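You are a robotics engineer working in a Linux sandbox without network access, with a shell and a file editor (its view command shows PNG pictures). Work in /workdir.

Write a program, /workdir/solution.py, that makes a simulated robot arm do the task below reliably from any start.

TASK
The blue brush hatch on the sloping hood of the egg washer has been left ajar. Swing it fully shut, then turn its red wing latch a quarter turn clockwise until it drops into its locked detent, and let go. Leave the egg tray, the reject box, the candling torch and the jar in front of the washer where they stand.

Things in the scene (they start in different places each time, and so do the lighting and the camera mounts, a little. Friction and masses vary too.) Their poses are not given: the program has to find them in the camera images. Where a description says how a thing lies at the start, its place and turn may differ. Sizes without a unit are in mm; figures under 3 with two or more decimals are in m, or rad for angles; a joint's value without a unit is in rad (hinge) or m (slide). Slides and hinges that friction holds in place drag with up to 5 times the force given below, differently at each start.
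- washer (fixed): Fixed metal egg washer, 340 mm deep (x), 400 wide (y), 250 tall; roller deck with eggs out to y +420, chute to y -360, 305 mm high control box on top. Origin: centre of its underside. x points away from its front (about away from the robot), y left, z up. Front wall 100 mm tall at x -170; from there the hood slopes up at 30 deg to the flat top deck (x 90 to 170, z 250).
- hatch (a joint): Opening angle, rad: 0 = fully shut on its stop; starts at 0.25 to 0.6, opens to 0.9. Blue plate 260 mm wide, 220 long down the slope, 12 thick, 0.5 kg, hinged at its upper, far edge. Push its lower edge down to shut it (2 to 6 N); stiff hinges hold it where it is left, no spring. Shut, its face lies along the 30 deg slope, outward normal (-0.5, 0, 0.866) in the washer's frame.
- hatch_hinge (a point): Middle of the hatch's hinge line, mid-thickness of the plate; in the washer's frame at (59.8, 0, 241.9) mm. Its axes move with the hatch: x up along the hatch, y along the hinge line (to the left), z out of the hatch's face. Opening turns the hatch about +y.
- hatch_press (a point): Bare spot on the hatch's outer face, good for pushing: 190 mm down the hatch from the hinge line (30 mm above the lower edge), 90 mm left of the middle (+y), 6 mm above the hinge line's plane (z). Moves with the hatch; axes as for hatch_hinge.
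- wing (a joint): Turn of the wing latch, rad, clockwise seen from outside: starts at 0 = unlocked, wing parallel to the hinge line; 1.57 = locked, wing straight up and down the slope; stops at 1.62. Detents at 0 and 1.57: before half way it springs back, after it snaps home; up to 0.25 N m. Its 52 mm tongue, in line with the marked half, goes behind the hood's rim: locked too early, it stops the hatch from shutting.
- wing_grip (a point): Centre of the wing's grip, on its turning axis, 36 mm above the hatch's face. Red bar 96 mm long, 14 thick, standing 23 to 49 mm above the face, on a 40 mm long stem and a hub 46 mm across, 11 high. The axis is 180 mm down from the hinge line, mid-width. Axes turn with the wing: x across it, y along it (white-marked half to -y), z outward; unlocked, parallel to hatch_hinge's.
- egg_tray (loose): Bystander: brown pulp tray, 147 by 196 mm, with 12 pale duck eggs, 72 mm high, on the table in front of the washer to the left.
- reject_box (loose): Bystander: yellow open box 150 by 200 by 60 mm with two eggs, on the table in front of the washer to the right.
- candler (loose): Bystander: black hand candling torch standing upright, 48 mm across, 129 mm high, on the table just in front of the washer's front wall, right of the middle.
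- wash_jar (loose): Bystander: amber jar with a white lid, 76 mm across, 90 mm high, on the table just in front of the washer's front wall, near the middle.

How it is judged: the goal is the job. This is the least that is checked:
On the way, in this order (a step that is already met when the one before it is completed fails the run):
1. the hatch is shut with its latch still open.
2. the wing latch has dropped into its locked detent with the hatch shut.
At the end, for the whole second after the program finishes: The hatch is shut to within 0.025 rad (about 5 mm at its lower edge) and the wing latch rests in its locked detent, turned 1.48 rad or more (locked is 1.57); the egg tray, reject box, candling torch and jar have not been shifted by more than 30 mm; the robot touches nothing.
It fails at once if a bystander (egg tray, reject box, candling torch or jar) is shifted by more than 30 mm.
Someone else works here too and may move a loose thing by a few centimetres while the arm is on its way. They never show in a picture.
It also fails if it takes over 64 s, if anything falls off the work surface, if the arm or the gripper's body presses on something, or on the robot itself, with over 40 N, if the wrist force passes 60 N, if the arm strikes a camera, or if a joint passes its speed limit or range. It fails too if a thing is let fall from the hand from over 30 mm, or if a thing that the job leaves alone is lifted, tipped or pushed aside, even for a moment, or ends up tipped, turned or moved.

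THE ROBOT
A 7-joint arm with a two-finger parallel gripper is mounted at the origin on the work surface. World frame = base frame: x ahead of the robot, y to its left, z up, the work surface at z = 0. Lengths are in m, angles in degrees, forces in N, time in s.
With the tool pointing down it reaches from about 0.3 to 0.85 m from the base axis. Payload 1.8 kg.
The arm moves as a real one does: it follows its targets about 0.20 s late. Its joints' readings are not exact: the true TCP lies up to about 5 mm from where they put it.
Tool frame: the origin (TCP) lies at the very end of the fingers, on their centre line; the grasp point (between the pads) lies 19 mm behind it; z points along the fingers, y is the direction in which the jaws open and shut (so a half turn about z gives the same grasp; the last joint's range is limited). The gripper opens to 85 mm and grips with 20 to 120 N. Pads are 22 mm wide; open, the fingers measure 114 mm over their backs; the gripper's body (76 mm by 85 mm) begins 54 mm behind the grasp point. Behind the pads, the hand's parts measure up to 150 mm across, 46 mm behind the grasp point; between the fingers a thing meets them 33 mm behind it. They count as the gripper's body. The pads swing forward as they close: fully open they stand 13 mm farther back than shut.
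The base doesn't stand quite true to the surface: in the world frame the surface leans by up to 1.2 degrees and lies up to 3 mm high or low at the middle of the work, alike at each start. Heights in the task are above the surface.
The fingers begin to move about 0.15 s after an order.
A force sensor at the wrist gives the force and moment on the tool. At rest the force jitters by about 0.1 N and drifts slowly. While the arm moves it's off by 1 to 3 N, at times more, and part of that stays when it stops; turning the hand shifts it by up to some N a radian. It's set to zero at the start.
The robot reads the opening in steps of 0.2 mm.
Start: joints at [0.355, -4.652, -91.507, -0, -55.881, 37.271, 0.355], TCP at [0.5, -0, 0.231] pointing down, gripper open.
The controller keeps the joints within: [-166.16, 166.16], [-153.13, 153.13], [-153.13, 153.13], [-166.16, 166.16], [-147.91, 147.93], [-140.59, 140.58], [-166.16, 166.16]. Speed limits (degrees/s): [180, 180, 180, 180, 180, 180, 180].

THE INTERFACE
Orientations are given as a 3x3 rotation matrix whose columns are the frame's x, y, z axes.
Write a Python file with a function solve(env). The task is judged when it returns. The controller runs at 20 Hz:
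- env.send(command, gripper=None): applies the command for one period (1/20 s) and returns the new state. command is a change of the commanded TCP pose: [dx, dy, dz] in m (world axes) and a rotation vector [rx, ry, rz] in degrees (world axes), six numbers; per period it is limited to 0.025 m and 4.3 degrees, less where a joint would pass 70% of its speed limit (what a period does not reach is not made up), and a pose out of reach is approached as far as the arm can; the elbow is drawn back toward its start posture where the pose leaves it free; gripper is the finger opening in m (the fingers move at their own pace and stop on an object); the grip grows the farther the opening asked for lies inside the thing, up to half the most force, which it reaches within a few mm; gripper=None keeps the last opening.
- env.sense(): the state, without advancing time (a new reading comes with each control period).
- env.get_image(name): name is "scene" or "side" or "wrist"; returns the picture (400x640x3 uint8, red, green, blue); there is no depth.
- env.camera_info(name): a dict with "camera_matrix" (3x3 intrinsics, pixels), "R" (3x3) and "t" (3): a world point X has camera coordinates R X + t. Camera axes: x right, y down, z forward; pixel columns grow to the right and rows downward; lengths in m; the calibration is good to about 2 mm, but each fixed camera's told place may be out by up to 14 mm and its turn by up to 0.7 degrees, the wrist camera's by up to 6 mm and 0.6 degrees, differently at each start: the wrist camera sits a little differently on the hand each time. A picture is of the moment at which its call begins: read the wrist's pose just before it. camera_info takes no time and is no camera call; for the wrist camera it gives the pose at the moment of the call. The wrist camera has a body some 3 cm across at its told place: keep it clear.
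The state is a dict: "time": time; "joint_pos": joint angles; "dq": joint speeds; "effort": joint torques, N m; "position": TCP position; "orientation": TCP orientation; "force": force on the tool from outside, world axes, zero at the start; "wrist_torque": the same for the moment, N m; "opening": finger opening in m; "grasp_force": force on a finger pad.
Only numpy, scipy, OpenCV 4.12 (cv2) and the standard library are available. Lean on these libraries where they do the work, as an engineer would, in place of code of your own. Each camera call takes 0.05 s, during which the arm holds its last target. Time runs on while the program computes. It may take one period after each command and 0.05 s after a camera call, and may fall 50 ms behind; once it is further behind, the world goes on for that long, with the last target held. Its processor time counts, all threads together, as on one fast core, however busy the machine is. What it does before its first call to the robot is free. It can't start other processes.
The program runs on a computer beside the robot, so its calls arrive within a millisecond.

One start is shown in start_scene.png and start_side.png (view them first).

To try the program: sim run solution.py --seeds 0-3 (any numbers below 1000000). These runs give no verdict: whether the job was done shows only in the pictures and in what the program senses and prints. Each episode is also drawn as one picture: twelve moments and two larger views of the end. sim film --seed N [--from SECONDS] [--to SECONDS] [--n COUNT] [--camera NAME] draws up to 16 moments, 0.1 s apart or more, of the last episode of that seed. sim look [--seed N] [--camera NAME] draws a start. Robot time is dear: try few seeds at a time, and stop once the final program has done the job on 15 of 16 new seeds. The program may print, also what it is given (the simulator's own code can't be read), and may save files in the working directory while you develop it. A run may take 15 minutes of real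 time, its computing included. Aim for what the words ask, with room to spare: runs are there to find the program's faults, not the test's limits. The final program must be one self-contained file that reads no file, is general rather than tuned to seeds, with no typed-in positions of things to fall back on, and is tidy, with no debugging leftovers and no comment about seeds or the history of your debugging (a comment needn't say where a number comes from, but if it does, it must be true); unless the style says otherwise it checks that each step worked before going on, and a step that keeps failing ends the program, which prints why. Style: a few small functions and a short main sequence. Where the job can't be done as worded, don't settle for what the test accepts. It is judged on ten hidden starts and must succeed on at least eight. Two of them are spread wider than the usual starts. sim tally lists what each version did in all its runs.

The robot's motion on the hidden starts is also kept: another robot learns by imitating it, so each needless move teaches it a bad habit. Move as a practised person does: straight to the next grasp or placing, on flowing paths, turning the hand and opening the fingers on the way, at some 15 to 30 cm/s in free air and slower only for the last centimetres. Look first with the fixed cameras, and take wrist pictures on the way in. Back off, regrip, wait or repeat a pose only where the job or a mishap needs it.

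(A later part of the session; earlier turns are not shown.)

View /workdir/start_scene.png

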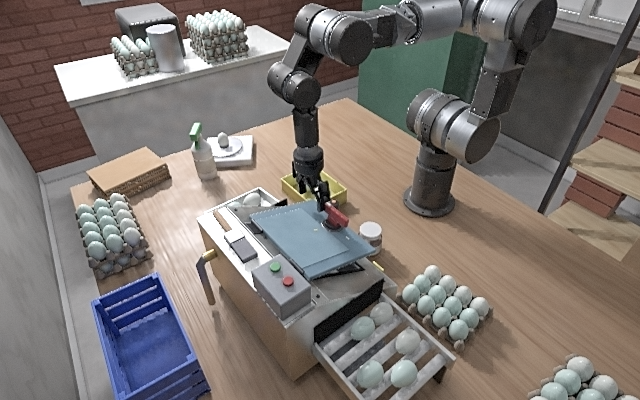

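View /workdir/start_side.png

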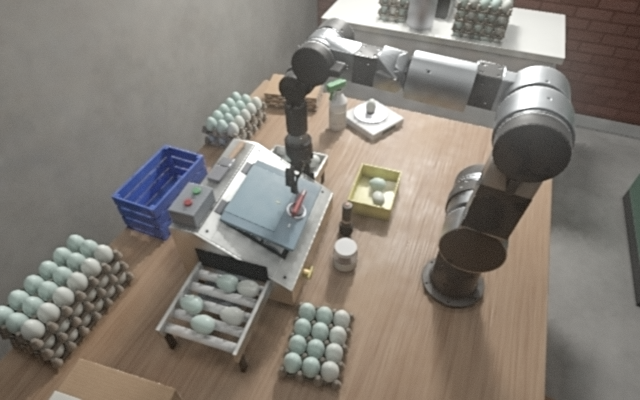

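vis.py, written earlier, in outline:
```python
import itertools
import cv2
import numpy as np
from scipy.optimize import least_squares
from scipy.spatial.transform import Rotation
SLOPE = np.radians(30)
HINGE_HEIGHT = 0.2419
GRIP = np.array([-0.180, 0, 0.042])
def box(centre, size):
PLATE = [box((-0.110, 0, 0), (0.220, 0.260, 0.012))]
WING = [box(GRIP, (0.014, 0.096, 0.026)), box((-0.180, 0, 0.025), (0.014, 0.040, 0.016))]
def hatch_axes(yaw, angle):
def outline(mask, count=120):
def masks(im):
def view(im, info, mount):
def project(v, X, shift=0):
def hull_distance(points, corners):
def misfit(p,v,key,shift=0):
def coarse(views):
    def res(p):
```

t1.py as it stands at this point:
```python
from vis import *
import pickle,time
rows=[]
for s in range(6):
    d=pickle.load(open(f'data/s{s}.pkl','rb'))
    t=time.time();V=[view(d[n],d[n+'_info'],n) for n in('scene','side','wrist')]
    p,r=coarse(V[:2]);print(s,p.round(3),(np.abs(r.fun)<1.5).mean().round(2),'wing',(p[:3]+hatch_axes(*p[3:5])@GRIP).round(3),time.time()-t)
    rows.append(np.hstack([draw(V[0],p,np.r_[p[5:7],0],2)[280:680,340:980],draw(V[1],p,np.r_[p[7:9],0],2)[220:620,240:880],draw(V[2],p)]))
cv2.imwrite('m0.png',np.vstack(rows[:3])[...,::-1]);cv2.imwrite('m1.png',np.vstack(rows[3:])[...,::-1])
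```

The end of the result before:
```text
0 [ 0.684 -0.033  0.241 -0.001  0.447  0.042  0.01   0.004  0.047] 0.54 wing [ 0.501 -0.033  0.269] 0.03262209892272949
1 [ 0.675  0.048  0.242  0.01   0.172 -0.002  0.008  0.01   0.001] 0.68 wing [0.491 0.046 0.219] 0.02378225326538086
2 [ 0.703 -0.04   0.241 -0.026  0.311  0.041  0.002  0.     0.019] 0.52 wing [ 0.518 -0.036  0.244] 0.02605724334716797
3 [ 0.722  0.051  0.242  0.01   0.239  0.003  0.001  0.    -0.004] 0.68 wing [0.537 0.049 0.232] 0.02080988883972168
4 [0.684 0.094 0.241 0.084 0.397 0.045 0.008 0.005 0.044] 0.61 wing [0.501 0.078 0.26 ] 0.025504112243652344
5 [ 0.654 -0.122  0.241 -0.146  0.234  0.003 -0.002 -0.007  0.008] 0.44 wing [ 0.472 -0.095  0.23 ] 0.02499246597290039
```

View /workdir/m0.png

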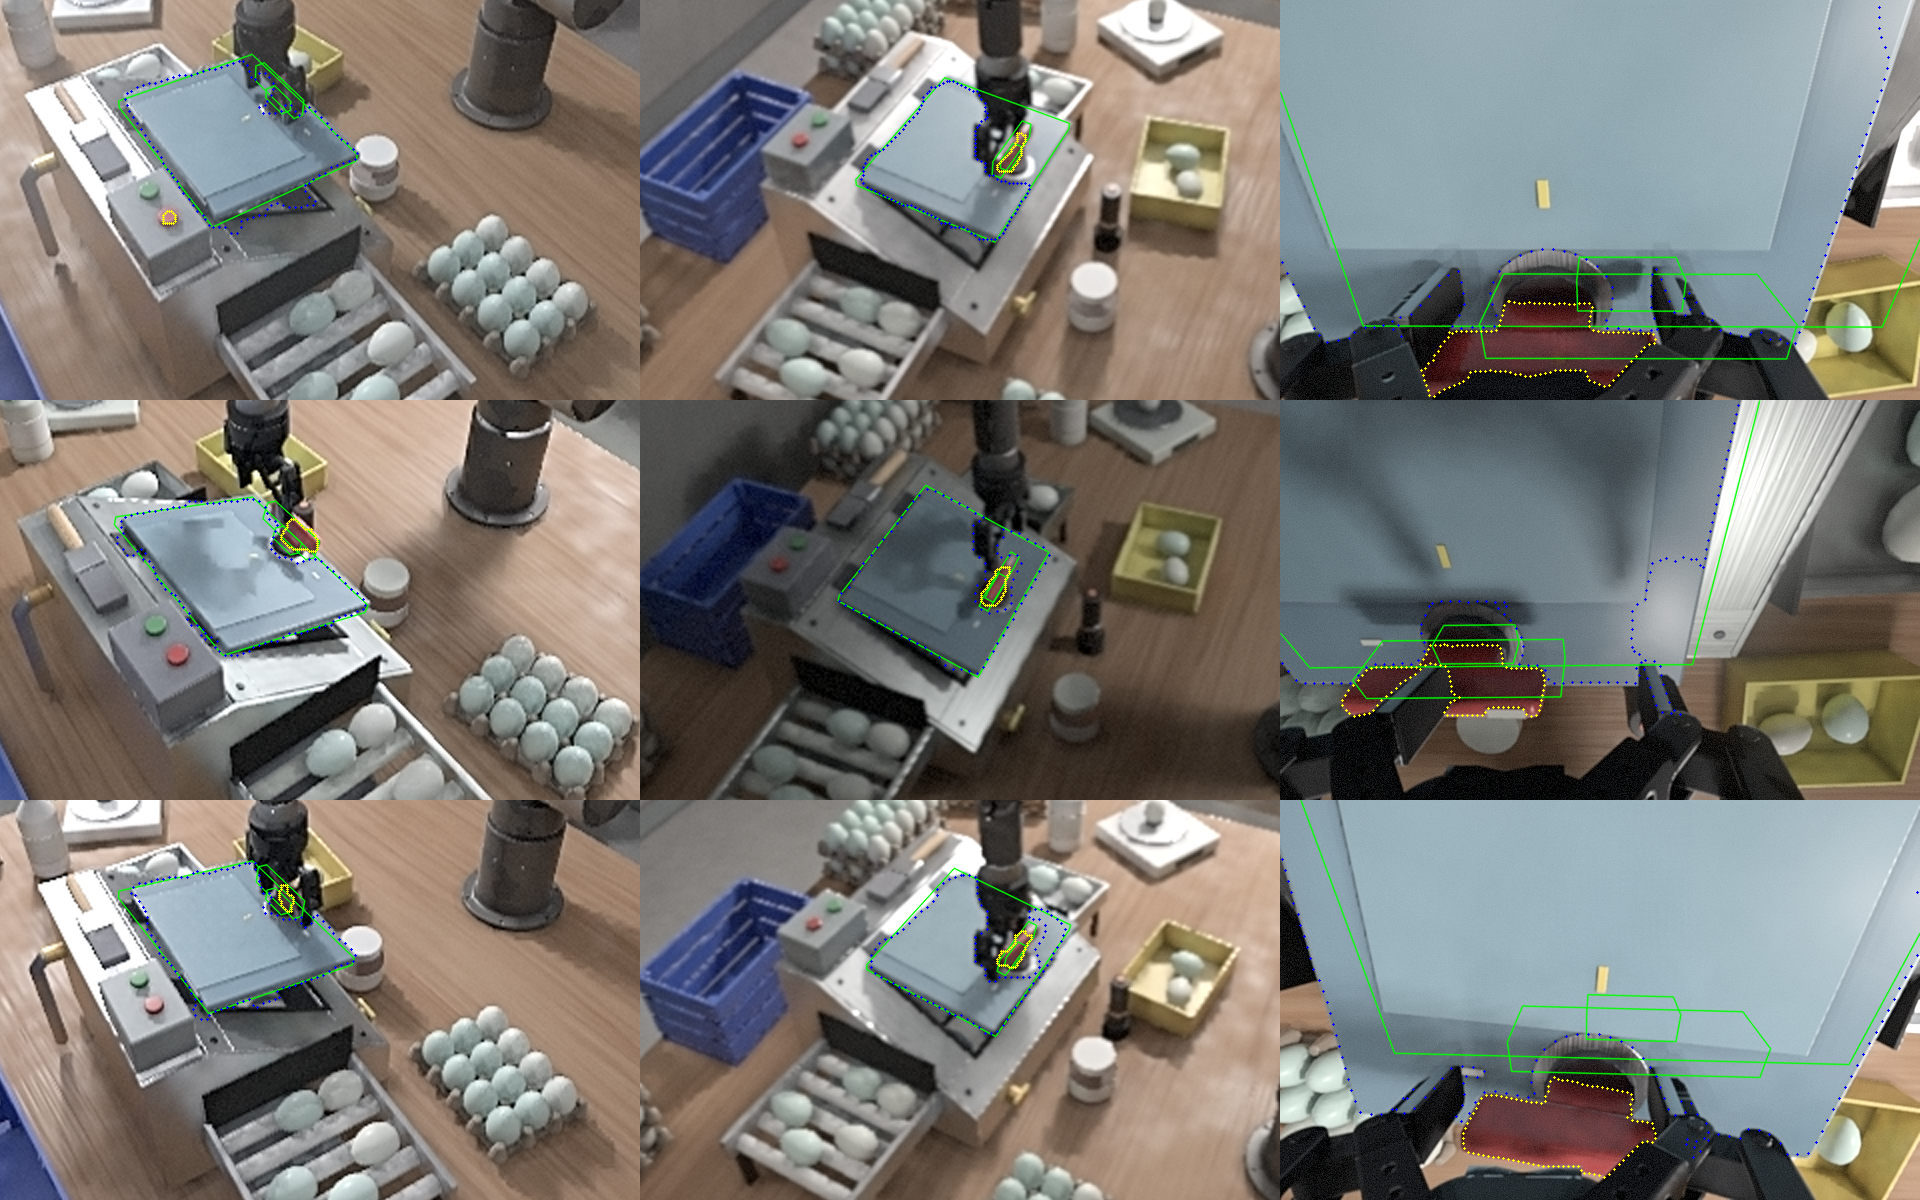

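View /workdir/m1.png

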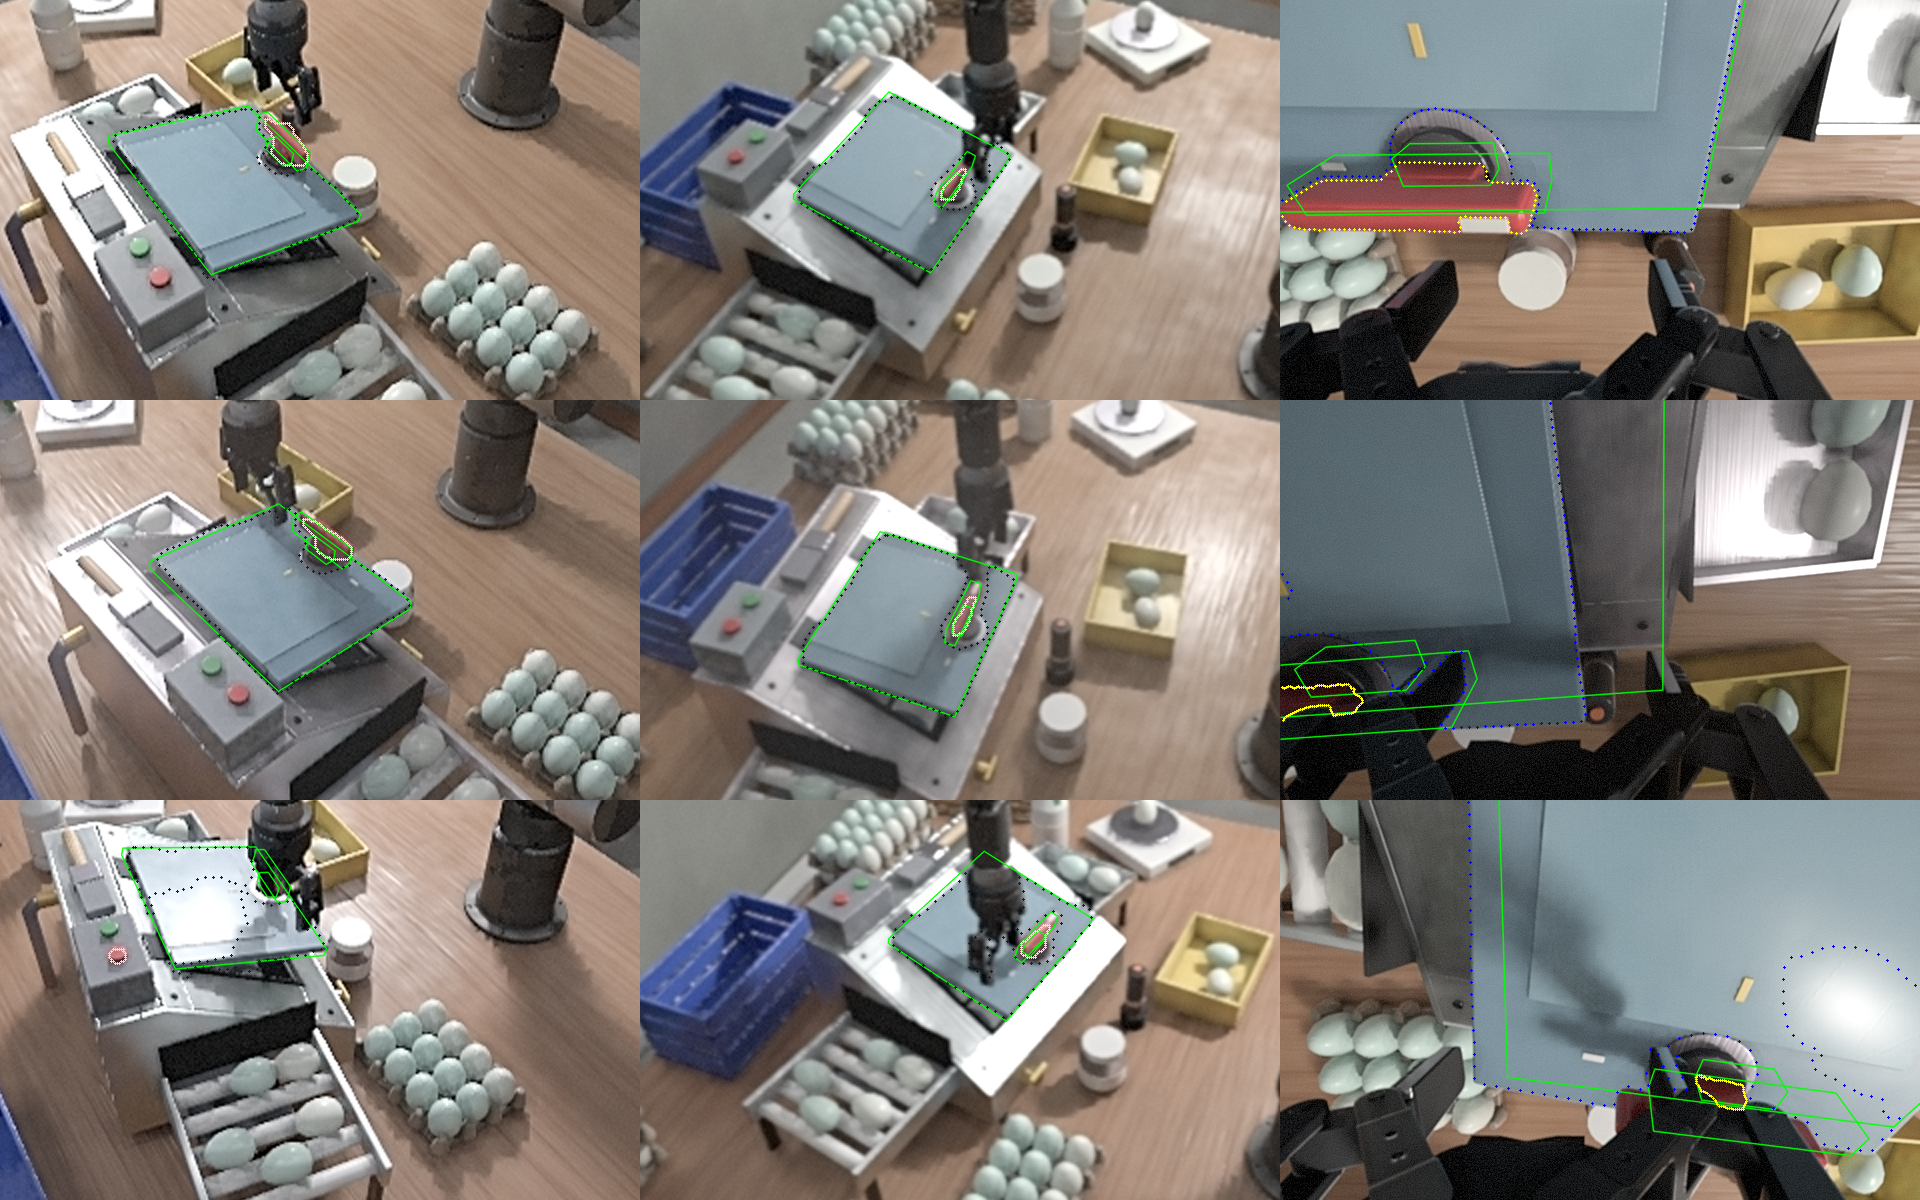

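```bash
cd /workdir; cat >> vis.py <<'E'

CAMS=('scene','side','wrist')
SIG=np.repeat([.008,.008,.003],3)
def shift(p,v): i=5+3*CAMS.index(v['mount']); return p[i:i+3]
def errs(p,views):
    return np.concatenate([misfit(p,v,k,shift(p,v)) for v in views for k in (('blue','red') if v['mount']=='wrist' else ('blue',))])
def fit(views,p,scales):
    for c in scales:
        def res(p):
            e=errs(p,views)/c
            return np.r_[0.4*np.sign(e)*np.sqrt(np.log1p(e*e)),p[5:]/SIG,(p[2]-HINGE_HEIGHT)/.004]
        p=least_squares(res,p,x_scale=[.01]*3+[.1]*2+[.01]*9,ftol=1e-3).x
    return p
def guess(views):
    v=max(views,key=lambda v:cv2.contourArea(v['blue'].astype(np.float32)))
    c=-v['R'].T@v['t']; ray=v['R'].T@np.linalg.solve(v['K'],[*v['blue'].mean(0),1])
    m=c+ray*(0.23-c[2])/ray[2]
    return np.r_[m[0]+.11,m[1],HINGE_HEIGHT,0,.42,np.zeros(9)]
E
cat > t1.py <<'E'
from vis import *
import pickle,time
np.set_printoptions(suppress=True,linewidth=200)
rows=[]
for s in range(6):
    d=pickle.load(open(f'data/s{s}.pkl','rb'))
    t=time.time();V=[view(d[n],d[n+'_info'],n) for n in('scene','side','wrist')]
    p=fit(V[:2],guess(V[:2]),(4,1.5));print(s,p.round(3),'wing',(p[:3]+hatch_axes(*p[3:5])@GRIP).round(3),time.time()-t)
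    p=fit(V,p,(8,2));print(s,p.round(3),'wing',(p[:3]+hatch_axes(*p[3:5])@GRIP).round(3),time.time()-t)
    rows.append(np.hstack([draw(V[0],p,shift(p,V[0]),2)[280:680,340:980],draw(V[1],p,shift(p,V[1]),2)[220:620,240:880],draw(V[2],p,shift(p,V[2]))]))
cv2.imwrite('m0.png',np.vstack(rows[:3])[...,::-1]);cv2.imwrite('m1.png',np.vstack(rows[3:])[...,::-1])
E
python3 t1.py
cp vis.py cap2.py; cat >> cap2.py <<'E'
import pickle
np.set_printoptions(suppress=True,linewidth=200,precision=4)
def solve(env):
    def look(n):
        i=env.camera_info(n); return view(env.get_image(n),i,n)
    V=[look(n) for n in CAMS]
    p=fit(V,fit(V[:2],guess(V[:2]),(4,1.5)),(8,2))
    A=hatch_axes(*p[3:5]); g=p[:3]+A@GRIP
    s=env.sense(); p0=s['position'];R0=Rotation.from_matrix(s['orientation'])
    R1=Rotation.from_matrix(np.c_[A[:,1],A[:,0],-A[:,2]]); p1=g+A[:,2]*0.05
    pc,Rc=p0,R0; rv=(R1*R0.inv()).as_rotvec()
    sm=lambda u:(lambda u:u*u*(3-2*u))(np.clip(u,0,1))
    for k in range(1,61):
        a,b=sm(k/14),sm((k-10)/32)
        pn=p0+(p1-p0)*[b,b,a];Rn=Rotation.from_rotvec(rv*b)*R0
        s=env.send(np.r_[pn-pc,(Rn*Rc.inv()).as_rotvec(degrees=True)]);pc,Rc=pn,Rn
        if k%2==0:print(k,round(s['time'],2),(s['position']-pc)*1000,(Rotation.from_matrix(s['orientation'])*Rc.inv()).as_rotvec(degrees=True).round(1),s['force'].round(1),s['joint_pos'].round())
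        if k in(16,28,38,44,60): V.append(look('wrist'))
    V+=[look('scene'),look('side')]
    f='data/a_%d.pkl'%V[0]['im'].sum();print(f);pickle.dump(V,open(f,'wb'))
E
sim run cap2.py --seeds 2-4
```

View /workdir/m0.png

```text
0 [ 0.655  0.011  0.24  -0.017  0.447 -0.002 -0.002 -0.001  0.     0.007  0.004  0.     0.     0.   ] wing [0.472 0.014 0.268] 0.03115701675415039
0 [ 0.653 -0.001  0.242 -0.023  0.299  0.    -0.001 -0.003 -0.003  0.007  0.004  0.001  0.001 -0.001] wing [0.468 0.003 0.243] 0.10750341415405273
1 [ 0.673  0.047  0.241  0.014  0.166 -0.003  0.008 -0.002  0.007  0.     0.001  0.     0.     0.   ] wing [0.49  0.044 0.217] 0.029473543167114258
1 [ 0.663  0.054  0.24  -0.002  0.172 -0.014  0.007 -0.001  0.003 -0.007  0.002 -0.001  0.002  0.001] wing [0.48  0.055 0.218] 0.08892440795898438
2 [ 0.683 -0.013  0.242 -0.003  0.29   0.007 -0.003  0.001 -0.006 -0.003  0.003  0.     0.     0.   ] wing [ 0.498 -0.012  0.242] 0.024190187454223633
2 [ 0.667 -0.035  0.239 -0.104  0.371  0.006  0.011  0.001 -0.019  0.002  0.     0.003  0.002  0.001] wing [ 0.483 -0.016  0.253] 0.13225674629211426
3 [ 0.721  0.05   0.242  0.009  0.237  0.003  0.001 -0.    -0.    -0.004  0.001  0.     0.     0.   ] wing [0.537 0.049 0.232] 0.025913000106811523
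3 [ 0.715  0.049  0.237 -0.021  0.278 -0.002  0.003  0.001 -0.005 -0.007  0.    -0.     0.     0.003] wing [0.53  0.053 0.234] 0.07251954078674316
4 [ 0.657  0.133  0.24   0.093  0.376  0.001 -0.004  0.    -0.003  0.007  0.006  0.     0.     0.   ] wing [0.474 0.116 0.255] 0.029142141342163086
4 [ 0.656  0.131  0.242  0.064  0.339  0.001 -0.006  0.    -0.003  0.006  0.005 -0.     0.    -0.   ] wing [0.472 0.119 0.25 ] 0.06357598304748535
5 [ 0.655 -0.117  0.242 -0.14   0.222  0.    -0.005  0.001 -0.004  0.004  0.002  0.     0.     0.   ] wing [ 0.472 -0.091  0.228] 0.028784990310668945
5 [ 0.657 -0.102  0.243 -0.044  0.184 -0.001 -0.008  0.    -0.001  0.001  0.001 -0.001 -0.    -0.   ] wing [ 0.473 -0.094  0.223] 0.0845639705657959
seed 2: ran (4.88 s, 0.08 s of it while the program computed)
  peaks (forces smoothed over 0.04 s; joint_speed as a share of its limit): {'wrist_N': 9.03, 'joint_speed': 0.43}
  printed:
    2 0.33 [-0.0867 -0.0012 -4.4136] [-0.  0. -0.] [ 0.2 -0.3 -0.7] [  0.  -4. -92.   0. -56.  37.   0.]
    4 0.43 [ -0.6261   0.0609 -15.4461] [0.  0.1 0. ] [ 0.3 -0.7 -6.9] [  0.  -4. -92.   0. -56.  37.   0.]
    6 0.53 [ -0.3194  -0.0067 -23.5717] [ 0.   0.2 -0.1] [-1.7 -0.6 -2.4] [  0.  -4. -91.   0. -56.  38.   0.]
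    8 0.63 [ -1.1076   0.0184 -23.5806] [-0.   0.2 -0.2] [-7.9  1.   1.4] [  0.  -5. -90.   0. -57.  39.   1.]
    10 0.73 [ -1.0053   0.0139 -22.5362] [-0.   0.1 -0.2] [-8.7  0.   2.4] [  0.  -5. -88.   0. -57.  41.   1.]
    12 0.83 [ -0.6979   0.1859 -18.5327] [ 0.1  0.2 -1.1] [-8.5 -0.   2.9] [  0.  -5. -86.   0. -57.  42.   1.]
    14 0.93 [ 0.3661  0.6485 -8.8943] [ 0.3  0.3 -3.4] [-8.7  0.1  3. ] [  0.  -5. -85.   0. -58.  43.   0.]
    16 1.03 [1.2907 0.8076 0.703 ] [ 0.6  0.4 -6. ] [-8.   0.6  3.4] [  0.  -5. -84.  -0. -58.  44.  -1.]
    18 1.18 [1.0789 0.692  6.0461] [ 0.7  0.6 -7.5] [-8.7  0.2  1.9] [  0.  -6. -84.  -0. -58.  44.  -5.]
    20 1.28 [2.0904 1.0786 9.6423] [  1.    0.8 -10.2] [-8.3 -0.2  2.7] [  1.  -6. -84.  -1. -58.  44.  -9.]
    22 1.38 [ 3.414   1.4462 11.5679] [  1.3   0.8 -12.3] [-7.9  0.4  2. ] [  1.  -7. -84.  -1. -58.  44. -14.]
    24 1.48 [ 3.257   1.8135 11.3058] [  1.5   1.1 -13.7] [-7.9  0.5  1.7] [  1.  -8. -85.  -1. -58.  43. -20.]
    26 1.58 [ 3.4767  2.0234 11.4751] [  1.7   1.2 -14.6] [-8.4  1.3  2.5] [  1.  -9. -86.  -1. -59.  42. -27.]
    28 1.68 [ 3.4817  2.1806 11.584 ] [  1.8   1.3 -15. ] [-8.4  0.5  2.1] [  1. -10. -87.  -2. -59.  41. -34.]
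    30 1.83 [ 2.644   3.0835 11.9637] [  1.7   1.1 -12.3] [-7.7  0.8  2.4] [  1. -12. -89.  -2. -59.  40. -44.]
    32 1.93 [ 2.9827  3.6818 11.7064] [  1.8   1.3 -13. ] [-9.1  1.2  2.4] [  1. -13. -90.  -2. -59.  39. -51.]
    34 2.03 [ 2.7926  2.3514 11.8044] [  1.6   1.3 -12.6] [-8.5  1.2  2.4] [  1. -14. -91.  -2. -59.  39. -58.]
    36 2.13 [ 2.4505  1.8781 11.9676] [  1.5   1.3 -11.4] [-8.5  1.5  2.4] [  0. -15. -91.  -1. -59.  38. -65.]
    38 2.23 [ 1.8978  1.5583 11.9816] [ 1.4  1.2 -9.6] [-8.7  1.6  2.2] [ -0. -16. -92.  -1. -59.  38. -71.]
    40 2.38 [ 0.8477  0.7543 12.0715] [ 1.1  0.9 -5.7] [-9.   1.   2.5] [ -1. -17. -93.  -1. -59.  37. -78.]
    42 2.48 [ 0.4099  0.4113 11.949 ] [ 1.   0.8 -3.6] [-8.7  1.1  2.4] [ -1. -17. -93.  -0. -59.  37. -82.]
    44 2.58 [-0.1025  0.0313 11.9199] [ 0.8  0.7 -1.7] [-8.8  1.2  2.6] [ -1. -17. -94.  -0. -59.  36. -84.]
    46 2.73 [-0.3329 -0.161  11.8773] [ 0.8  0.6 -0.5] [-8.3  1.2  2.4] [ -1. -18. -94.  -0. -59.  36. -85.]
    48 2.83 [-0.367  -0.1802 11.8313] [ 0.7  0.5 -0.2] [-8.6  1.3  2.6] [ -1. -18. -94.   0. -59.  36. -85.]
    50 2.93 [-0.3825 -0.1816 11.8073] [ 0.7  0.5 -0.1] [-8.6  1.2  2.4] [ -1. -18. -94.   0. -59.  36. -85.]
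    52 3.03 [-0.3856 -0.1708 11.7914] [ 0.7  0.5 -0.1] [-8.6  1.1  2.5] [ -1. -18. -94.   0. -59.  36. -85.]
    54 3.13 [-0.3817 -0.179  11.797 ] [ 0.7  0.5 -0.1] [-8.6  1.2  2.5] [ -1. -18. -94.   0. -59.  36. -85.]
    56 3.23 [-0.3892 -0.1709 11.7896] [ 0.7  0.5 -0.1] [-8.6  1.   2.7] [ -1. -18. -94.   0. -59.  36. -85.]
    58 3.33 [-0.3851 -0.1731 11.7922] [ 0.7  0.5 -0. ] [-8.6  1.3  2.7] [ -1. -18. -94.   0. -59.  36. -85.]
    60 3.43 [-0.3913 -0.173  11.788 ] [ 0.7  0.5 -0. ] [-8.4  1.1  2.5] [ -1. -18. -94.   0. -59.  36. -85.]
    data/a_90794284.pkl
seed 3: ran (4.8 s)
  peaks (forces smoothed over 0.04 s; joint_speed as a share of its limit): {'wrist_N': 1.33, 'joint_speed': 0.41}
  printed:
    2 0.25 [-0.9784  0.0235 -4.518 ] [ 0.   0.2 -0. ] [-0.6  0.1 -1.2] [  0.  -4. -92.   0. -56.  37.   0.]
    4 0.35 [ -0.112    0.09   -11.7295] [0. 0. 0.] [-0.3  0.  -1. ] [  0.  -4. -92.   0. -56.  37.   0.]
    6 0.45 [  1.5439   0.0519 -17.3037] [ 0.  -0.1 -0. ] [-0.5 -0.2 -1.6] [  0.  -4. -91.   0. -56.  38.   0.]
    8 0.55 [  4.4159   0.0296 -16.8539] [ 0.  -0.7 -0. ] [0.4 0.2 0.1] [  0.  -5. -90.   0. -56.  38.   0.]
    10 0.65 [  5.5328   0.083  -14.9526] [ 0.  -0.9  0. ] [-0.   0.2 -0.3] [  0.  -5. -89.   0. -57.  39.   0.]
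    12 0.75 [  5.8054  -0.5359 -10.7268] [ 0.1 -0.9 -1. ] [-0.1  0.1 -0.1] [  0.  -5. -88.   0. -57.  40.   0.]
    14 0.85 [ 5.4986 -2.7513 -3.2438] [ 0.4 -0.7 -3.3] [-0.1  0.8 -0.4] [  0.  -5. -87.  -0. -57.  41.  -0.]
    16 0.95 [ 4.8924 -4.9961  3.8565] [ 0.8 -0.3 -6.1] [ 0.  -0.1 -0. ] [  1.  -5. -86.  -0. -57.  42.  -2.]
    18 1.1 [ 3.4847 -5.4704  8.0242] [ 1.1  0.  -7.6] [ 0.2  0.1 -0.6] [  1.  -6. -86.  -1. -57.  42.  -5.]
    20 1.2 [ 3.1479 -7.4064 11.3475] [  1.5   0.4 -10.4] [-0.  -0.3 -0.5] [  2.  -6. -86.  -1. -57.  41.  -8.]
    22 1.3 [ 2.2912 -8.6841 12.6843] [  1.9   0.7 -12.6] [-0.3 -0.4 -0.3] [  3.  -7. -86.  -2. -57.  41. -13.]
    24 1.4 [ 0.3615 -9.5206 12.132 ] [  2.2   1.2 -14.1] [-0.3 -0.3 -0.8] [  4.  -8. -87.  -2. -57.  40. -19.]
    26 1.5 [  0.1352 -10.0022  12.2615] [  2.4   1.3 -15. ] [-0.8 -0.1 -1.1] [  4.  -8. -88.  -3. -57.  39. -25.]
    28 1.6 [ -0.0528 -10.1922  12.3983] [  2.6   1.5 -15.4] [-0.7 -0.6  0.5] [  5. -10. -89.  -3. -57.  38. -32.]
    30 1.75 [ 0.4263 -8.3547 12.6931] [  2.4   1.2 -12.7] [-0.1 -0.4  0.2] [  6. -11. -91.  -3. -57.  36. -42.]
    32 1.85 [ 0.284  -9.1895 12.5317] [  2.5   1.5 -13.5] [-0.6 -0.6 -0.3] [  7. -12. -92.  -3. -57.  35. -48.]
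    34 1.95 [  0.404  -10.3816  12.6333] [  2.4   1.5 -13.1] [-0.2 -1.  -0.4] [  7. -13. -93.  -3. -56.  34. -55.]
    36 2.05 [  0.821  -10.6284  12.8686] [  2.1   1.4 -11.9] [-1.3  0.  -0.4] [  7. -14. -93.  -3. -56.  33. -62.]
    38 2.15 [ 1.2083 -9.348  12.8239] [  1.9   1.3 -10. ] [-1.1  0.1 -0.1] [  7. -14. -94.  -3. -56.  32. -68.]
    40 2.3 [ 2.1733 -6.1563 12.837 ] [ 1.4  0.8 -5.7] [-0.2 -0.3 -0.5] [  7. -15. -95.  -2. -56.  32. -75.]
    42 2.4 [ 2.7143 -4.2094 12.7808] [ 1.2  0.6 -3.5] [-0.8 -0.2  0.3] [  7. -15. -95.  -2. -56.  31. -78.]
    44 2.5 [ 3.1892 -2.4157 12.7457] [ 0.9  0.3 -1.4] [-0.9 -0.5 -0.7] [  7. -16. -95.  -1. -56.  31. -80.]
    46 2.65 [ 4.8203 -0.235  11.45  ] [ 0.9  0.  -0.1] [-0.5  0.3 -0.9] [  7. -16. -96.  -1. -55.  31. -82.]
    48 2.75 [ 4.8363 -0.2059  9.9363] [0.9 0.  0.2] [-1.  -0.1 -0.8] [  7. -16. -96.  -1. -55.  30. -82.]
    50 2.85 [ 5.2902 -0.3098  9.4878] [ 0.9 -0.   0.2] [-0.5 -0.2 -0.4] [  7. -16. -96.  -1. -55.  30. -82.]
    52 2.95 [ 5.4589 -0.4291  9.169 ] [ 1.  -0.1  0.3] [-0.8 -0.  -0.7] [  7. -16. -96.  -1. -55.  30. -82.]
    54 3.05 [ 5.5873 -0.5023  8.9991] [ 1.  -0.1  0.3] [-0.7 -0.1 -0.5] [  7. -16. -96.  -1. -55.  30. -82.]
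    56 3.15 [ 5.6754 -0.5079  8.9211] [ 1.  -0.1  0.3] [-0.5 -0.2 -0.6] [  7. -16. -96.  -1. -55.  30. -82.]
    58 3.25 [ 5.7322 -0.5038  8.8679] [ 1.  -0.1  0.3] [-0.5 -0.  -0.6] [  7. -16. -96.  -1. -55.  30. -82.]
    60 3.35 [ 5.7585 -0.4891  8.8382] [ 1.  -0.1  0.2] [-0.6 -0.2 -0.4] [  7. -16. -96.  -1. -55.  30. -82.]
    data/a_91412827.pkl
seed 4: ran (4.8 s)
  peaks (forces smoothed over 0.04 s; joint_speed as a share of its limit): {'wrist_N': 1.38, 'joint_speed': 0.38}
  printed:
    2 0.25 [-0.9823  0.0166 -5.4424] [ 0.   0.2 -0. ] [-0.2  0.1 -0.7] [  0.  -4. -92.   0. -56.  37.   0.]
    4 0.35 [ -0.0705   0.1005 -14.7383] [0.  0.1 0. ] [-0.3  0.2 -0.9] [  0.  -4. -92.   0. -56.  37.   0.]
    6 0.45 [  1.7739   0.0498 -21.7248] [ 0.  -0.2 -0. ] [-0.1  0.8 -0.9] [  0.  -4. -91.   0. -56.  38.   0.]
    8 0.55 [  4.4857   0.0213 -22.4492] [ 0.  -0.7 -0. ] [-0.5  0.1 -1. ] [  0.  -5. -90.   0. -56.  39.   0.]
    10 0.65 [  5.6999   0.0793 -20.7298] [ 0.  -0.9  0. ] [ 0.1  0.1 -0.1] [  0.  -5. -88.   0. -57.  40.   0.]
    12 0.75 [  6.6488  -1.2697 -15.6308] [ 0.1 -1.  -1. ] [-0.3  0.6 -0.1] [  0.  -5. -86.   0. -57.  41.   0.]
    14 0.85 [ 7.8522 -5.4208 -6.306 ] [ 0.3 -0.8 -3.6] [0.1 0.5 0.1] [  0.  -5. -85.  -0. -58.  42.  -0.]
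    16 0.95 [ 8.9237 -9.5412  2.5999] [ 0.6 -0.5 -6.4] [ 0.5 -0.2 -0.3] [  1.  -5. -84.  -0. -58.  43.  -2.]
    18 1.1 [  9.0396 -10.9692   8.5309] [ 0.8 -0.3 -8. ] [0.7 0.3 0. ] [  2.  -6. -84.  -0. -58.  43.  -5.]
    20 1.2 [ 10.7742 -15.2153  12.4298] [  1.1  -0.1 -11. ] [ 0.2 -0.5 -0.2] [  2.  -7. -84.  -1. -58.  43.  -8.]
    22 1.3 [ 11.5473 -17.9327  12.9014] [  1.5   0.2 -13.3] [ 0.4  0.1 -0. ] [  4.  -8. -85.  -1. -58.  42. -13.]
    24 1.4 [ 11.8782 -19.773   13.0122] [  1.8   0.4 -14.9] [ 0.9 -0.4 -1.1] [  5.  -9. -86.  -1. -58.  41. -18.]
    26 1.5 [ 12.1898 -20.8859  13.3058] [  2.    0.6 -15.9] [ 1.1 -0.4 -1.7] [  6. -10. -87.  -2. -58.  41. -25.]
    28 1.6 [ 12.234  -21.3173  13.5   ] [  2.2   0.8 -16.4] [ 0.3 -0.6 -0.1] [  8. -11. -89.  -2. -59.  40. -31.]
    30 1.75 [ 10.9315 -17.2089  13.9927] [  2.1   0.6 -13.7] [ 1.4 -1.  -0.3] [ 10. -13. -90.  -2. -59.  38. -41.]
    32 1.85 [ 11.3928 -18.7246  13.7315] [  2.2   0.8 -14.6] [ 1.4  0.3 -0.4] [ 11. -14. -91.  -2. -59.  38. -46.]
    34 1.95 [ 11.2569 -18.7943  13.8156] [  2.2   0.9 -14.3] [ 0.7 -0.3  0.6] [ 12. -15. -92.  -2. -59.  37. -53.]
    36 2.05 [ 10.9812 -18.21    14.1063] [  2.    0.8 -13. ] [1.  0.2 0.3] [ 13. -16. -93.  -2. -59.  36. -59.]
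    38 2.15 [ 10.3942 -16.2874  14.2905] [  1.7   0.7 -11. ] [ 0.8  0.7 -0.1] [ 14. -17. -94.  -2. -59.  35. -65.]
    40 2.3 [  8.7135 -10.4943  14.3564] [ 1.4  0.3 -6.6] [ 1.1  0.  -0.4] [ 15. -18. -95.  -2. -59.  35. -71.]
    42 2.4 [ 8.0213 -7.7991 14.2513] [ 1.2  0.1 -4.3] [ 1.5 -0.3 -0.8] [ 15. -19. -95.  -2. -59.  34. -74.]
    44 2.5 [ 7.2833 -5.0202 14.2482] [ 1.  -0.1 -2.2] [ 1.6 -0.4 -0.3] [ 15. -19. -95.  -2. -59.  34. -76.]
    46 2.65 [ 6.4919 -2.3263 11.8507] [ 1.  -0.1 -0.8] [ 1.2 -0.1  0.2] [ 16. -19. -96.  -1. -59.  34. -77.]
    48 2.75 [ 5.9155 -1.6014 10.3056] [ 1.   0.  -0.5] [ 1.3  0.  -0.1] [ 16. -19. -96.  -1. -59.  34. -78.]
    50 2.85 [ 5.7832 -1.1636  9.6979] [ 1.   0.  -0.3] [ 1.4  0.1 -0.1] [ 16. -19. -96.  -1. -59.  34. -78.]
    52 2.95 [ 5.6683 -0.9003  9.3141] [ 1.   0.  -0.3] [ 1.5  0.  -0.2] [ 16. -19. -96.  -1. -59.  34. -78.]
    54 3.05 [ 5.6194 -0.7221  9.1188] [ 1.   0.  -0.2] [ 1.3 -0.1 -0.2] [ 16. -19. -96.  -1. -59.  34. -78.]
    56 3.15 [ 5.5875 -0.6291  8.9994] [ 1.   0.  -0.2] [ 1.5 -0.1  0. ] [ 16. -19. -96.  -1. -59.  34. -78.]
    58 3.25 [ 5.598  -0.5607  8.9625] [ 1.   0.  -0.2] [ 1.4  0.  -0.1] [ 16. -19. -96.  -1. -59.  34. -78.]
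    60 3.35 [ 5.5955 -0.5314  8.9203] [ 1.   0.  -0.2] [1.5 0.2 0.1] [ 16. -19. -96.  -1. -59.  34. -78.]
    data/a_88593001.pkl
seed 2 drawn, picture: /workdir/pics/film_9_2.png
seed 3 drawn, picture: /workdir/pics/film_9_3.png
seed 4 drawn, picture: /workdir/pics/film_9_4.png
3 run
```

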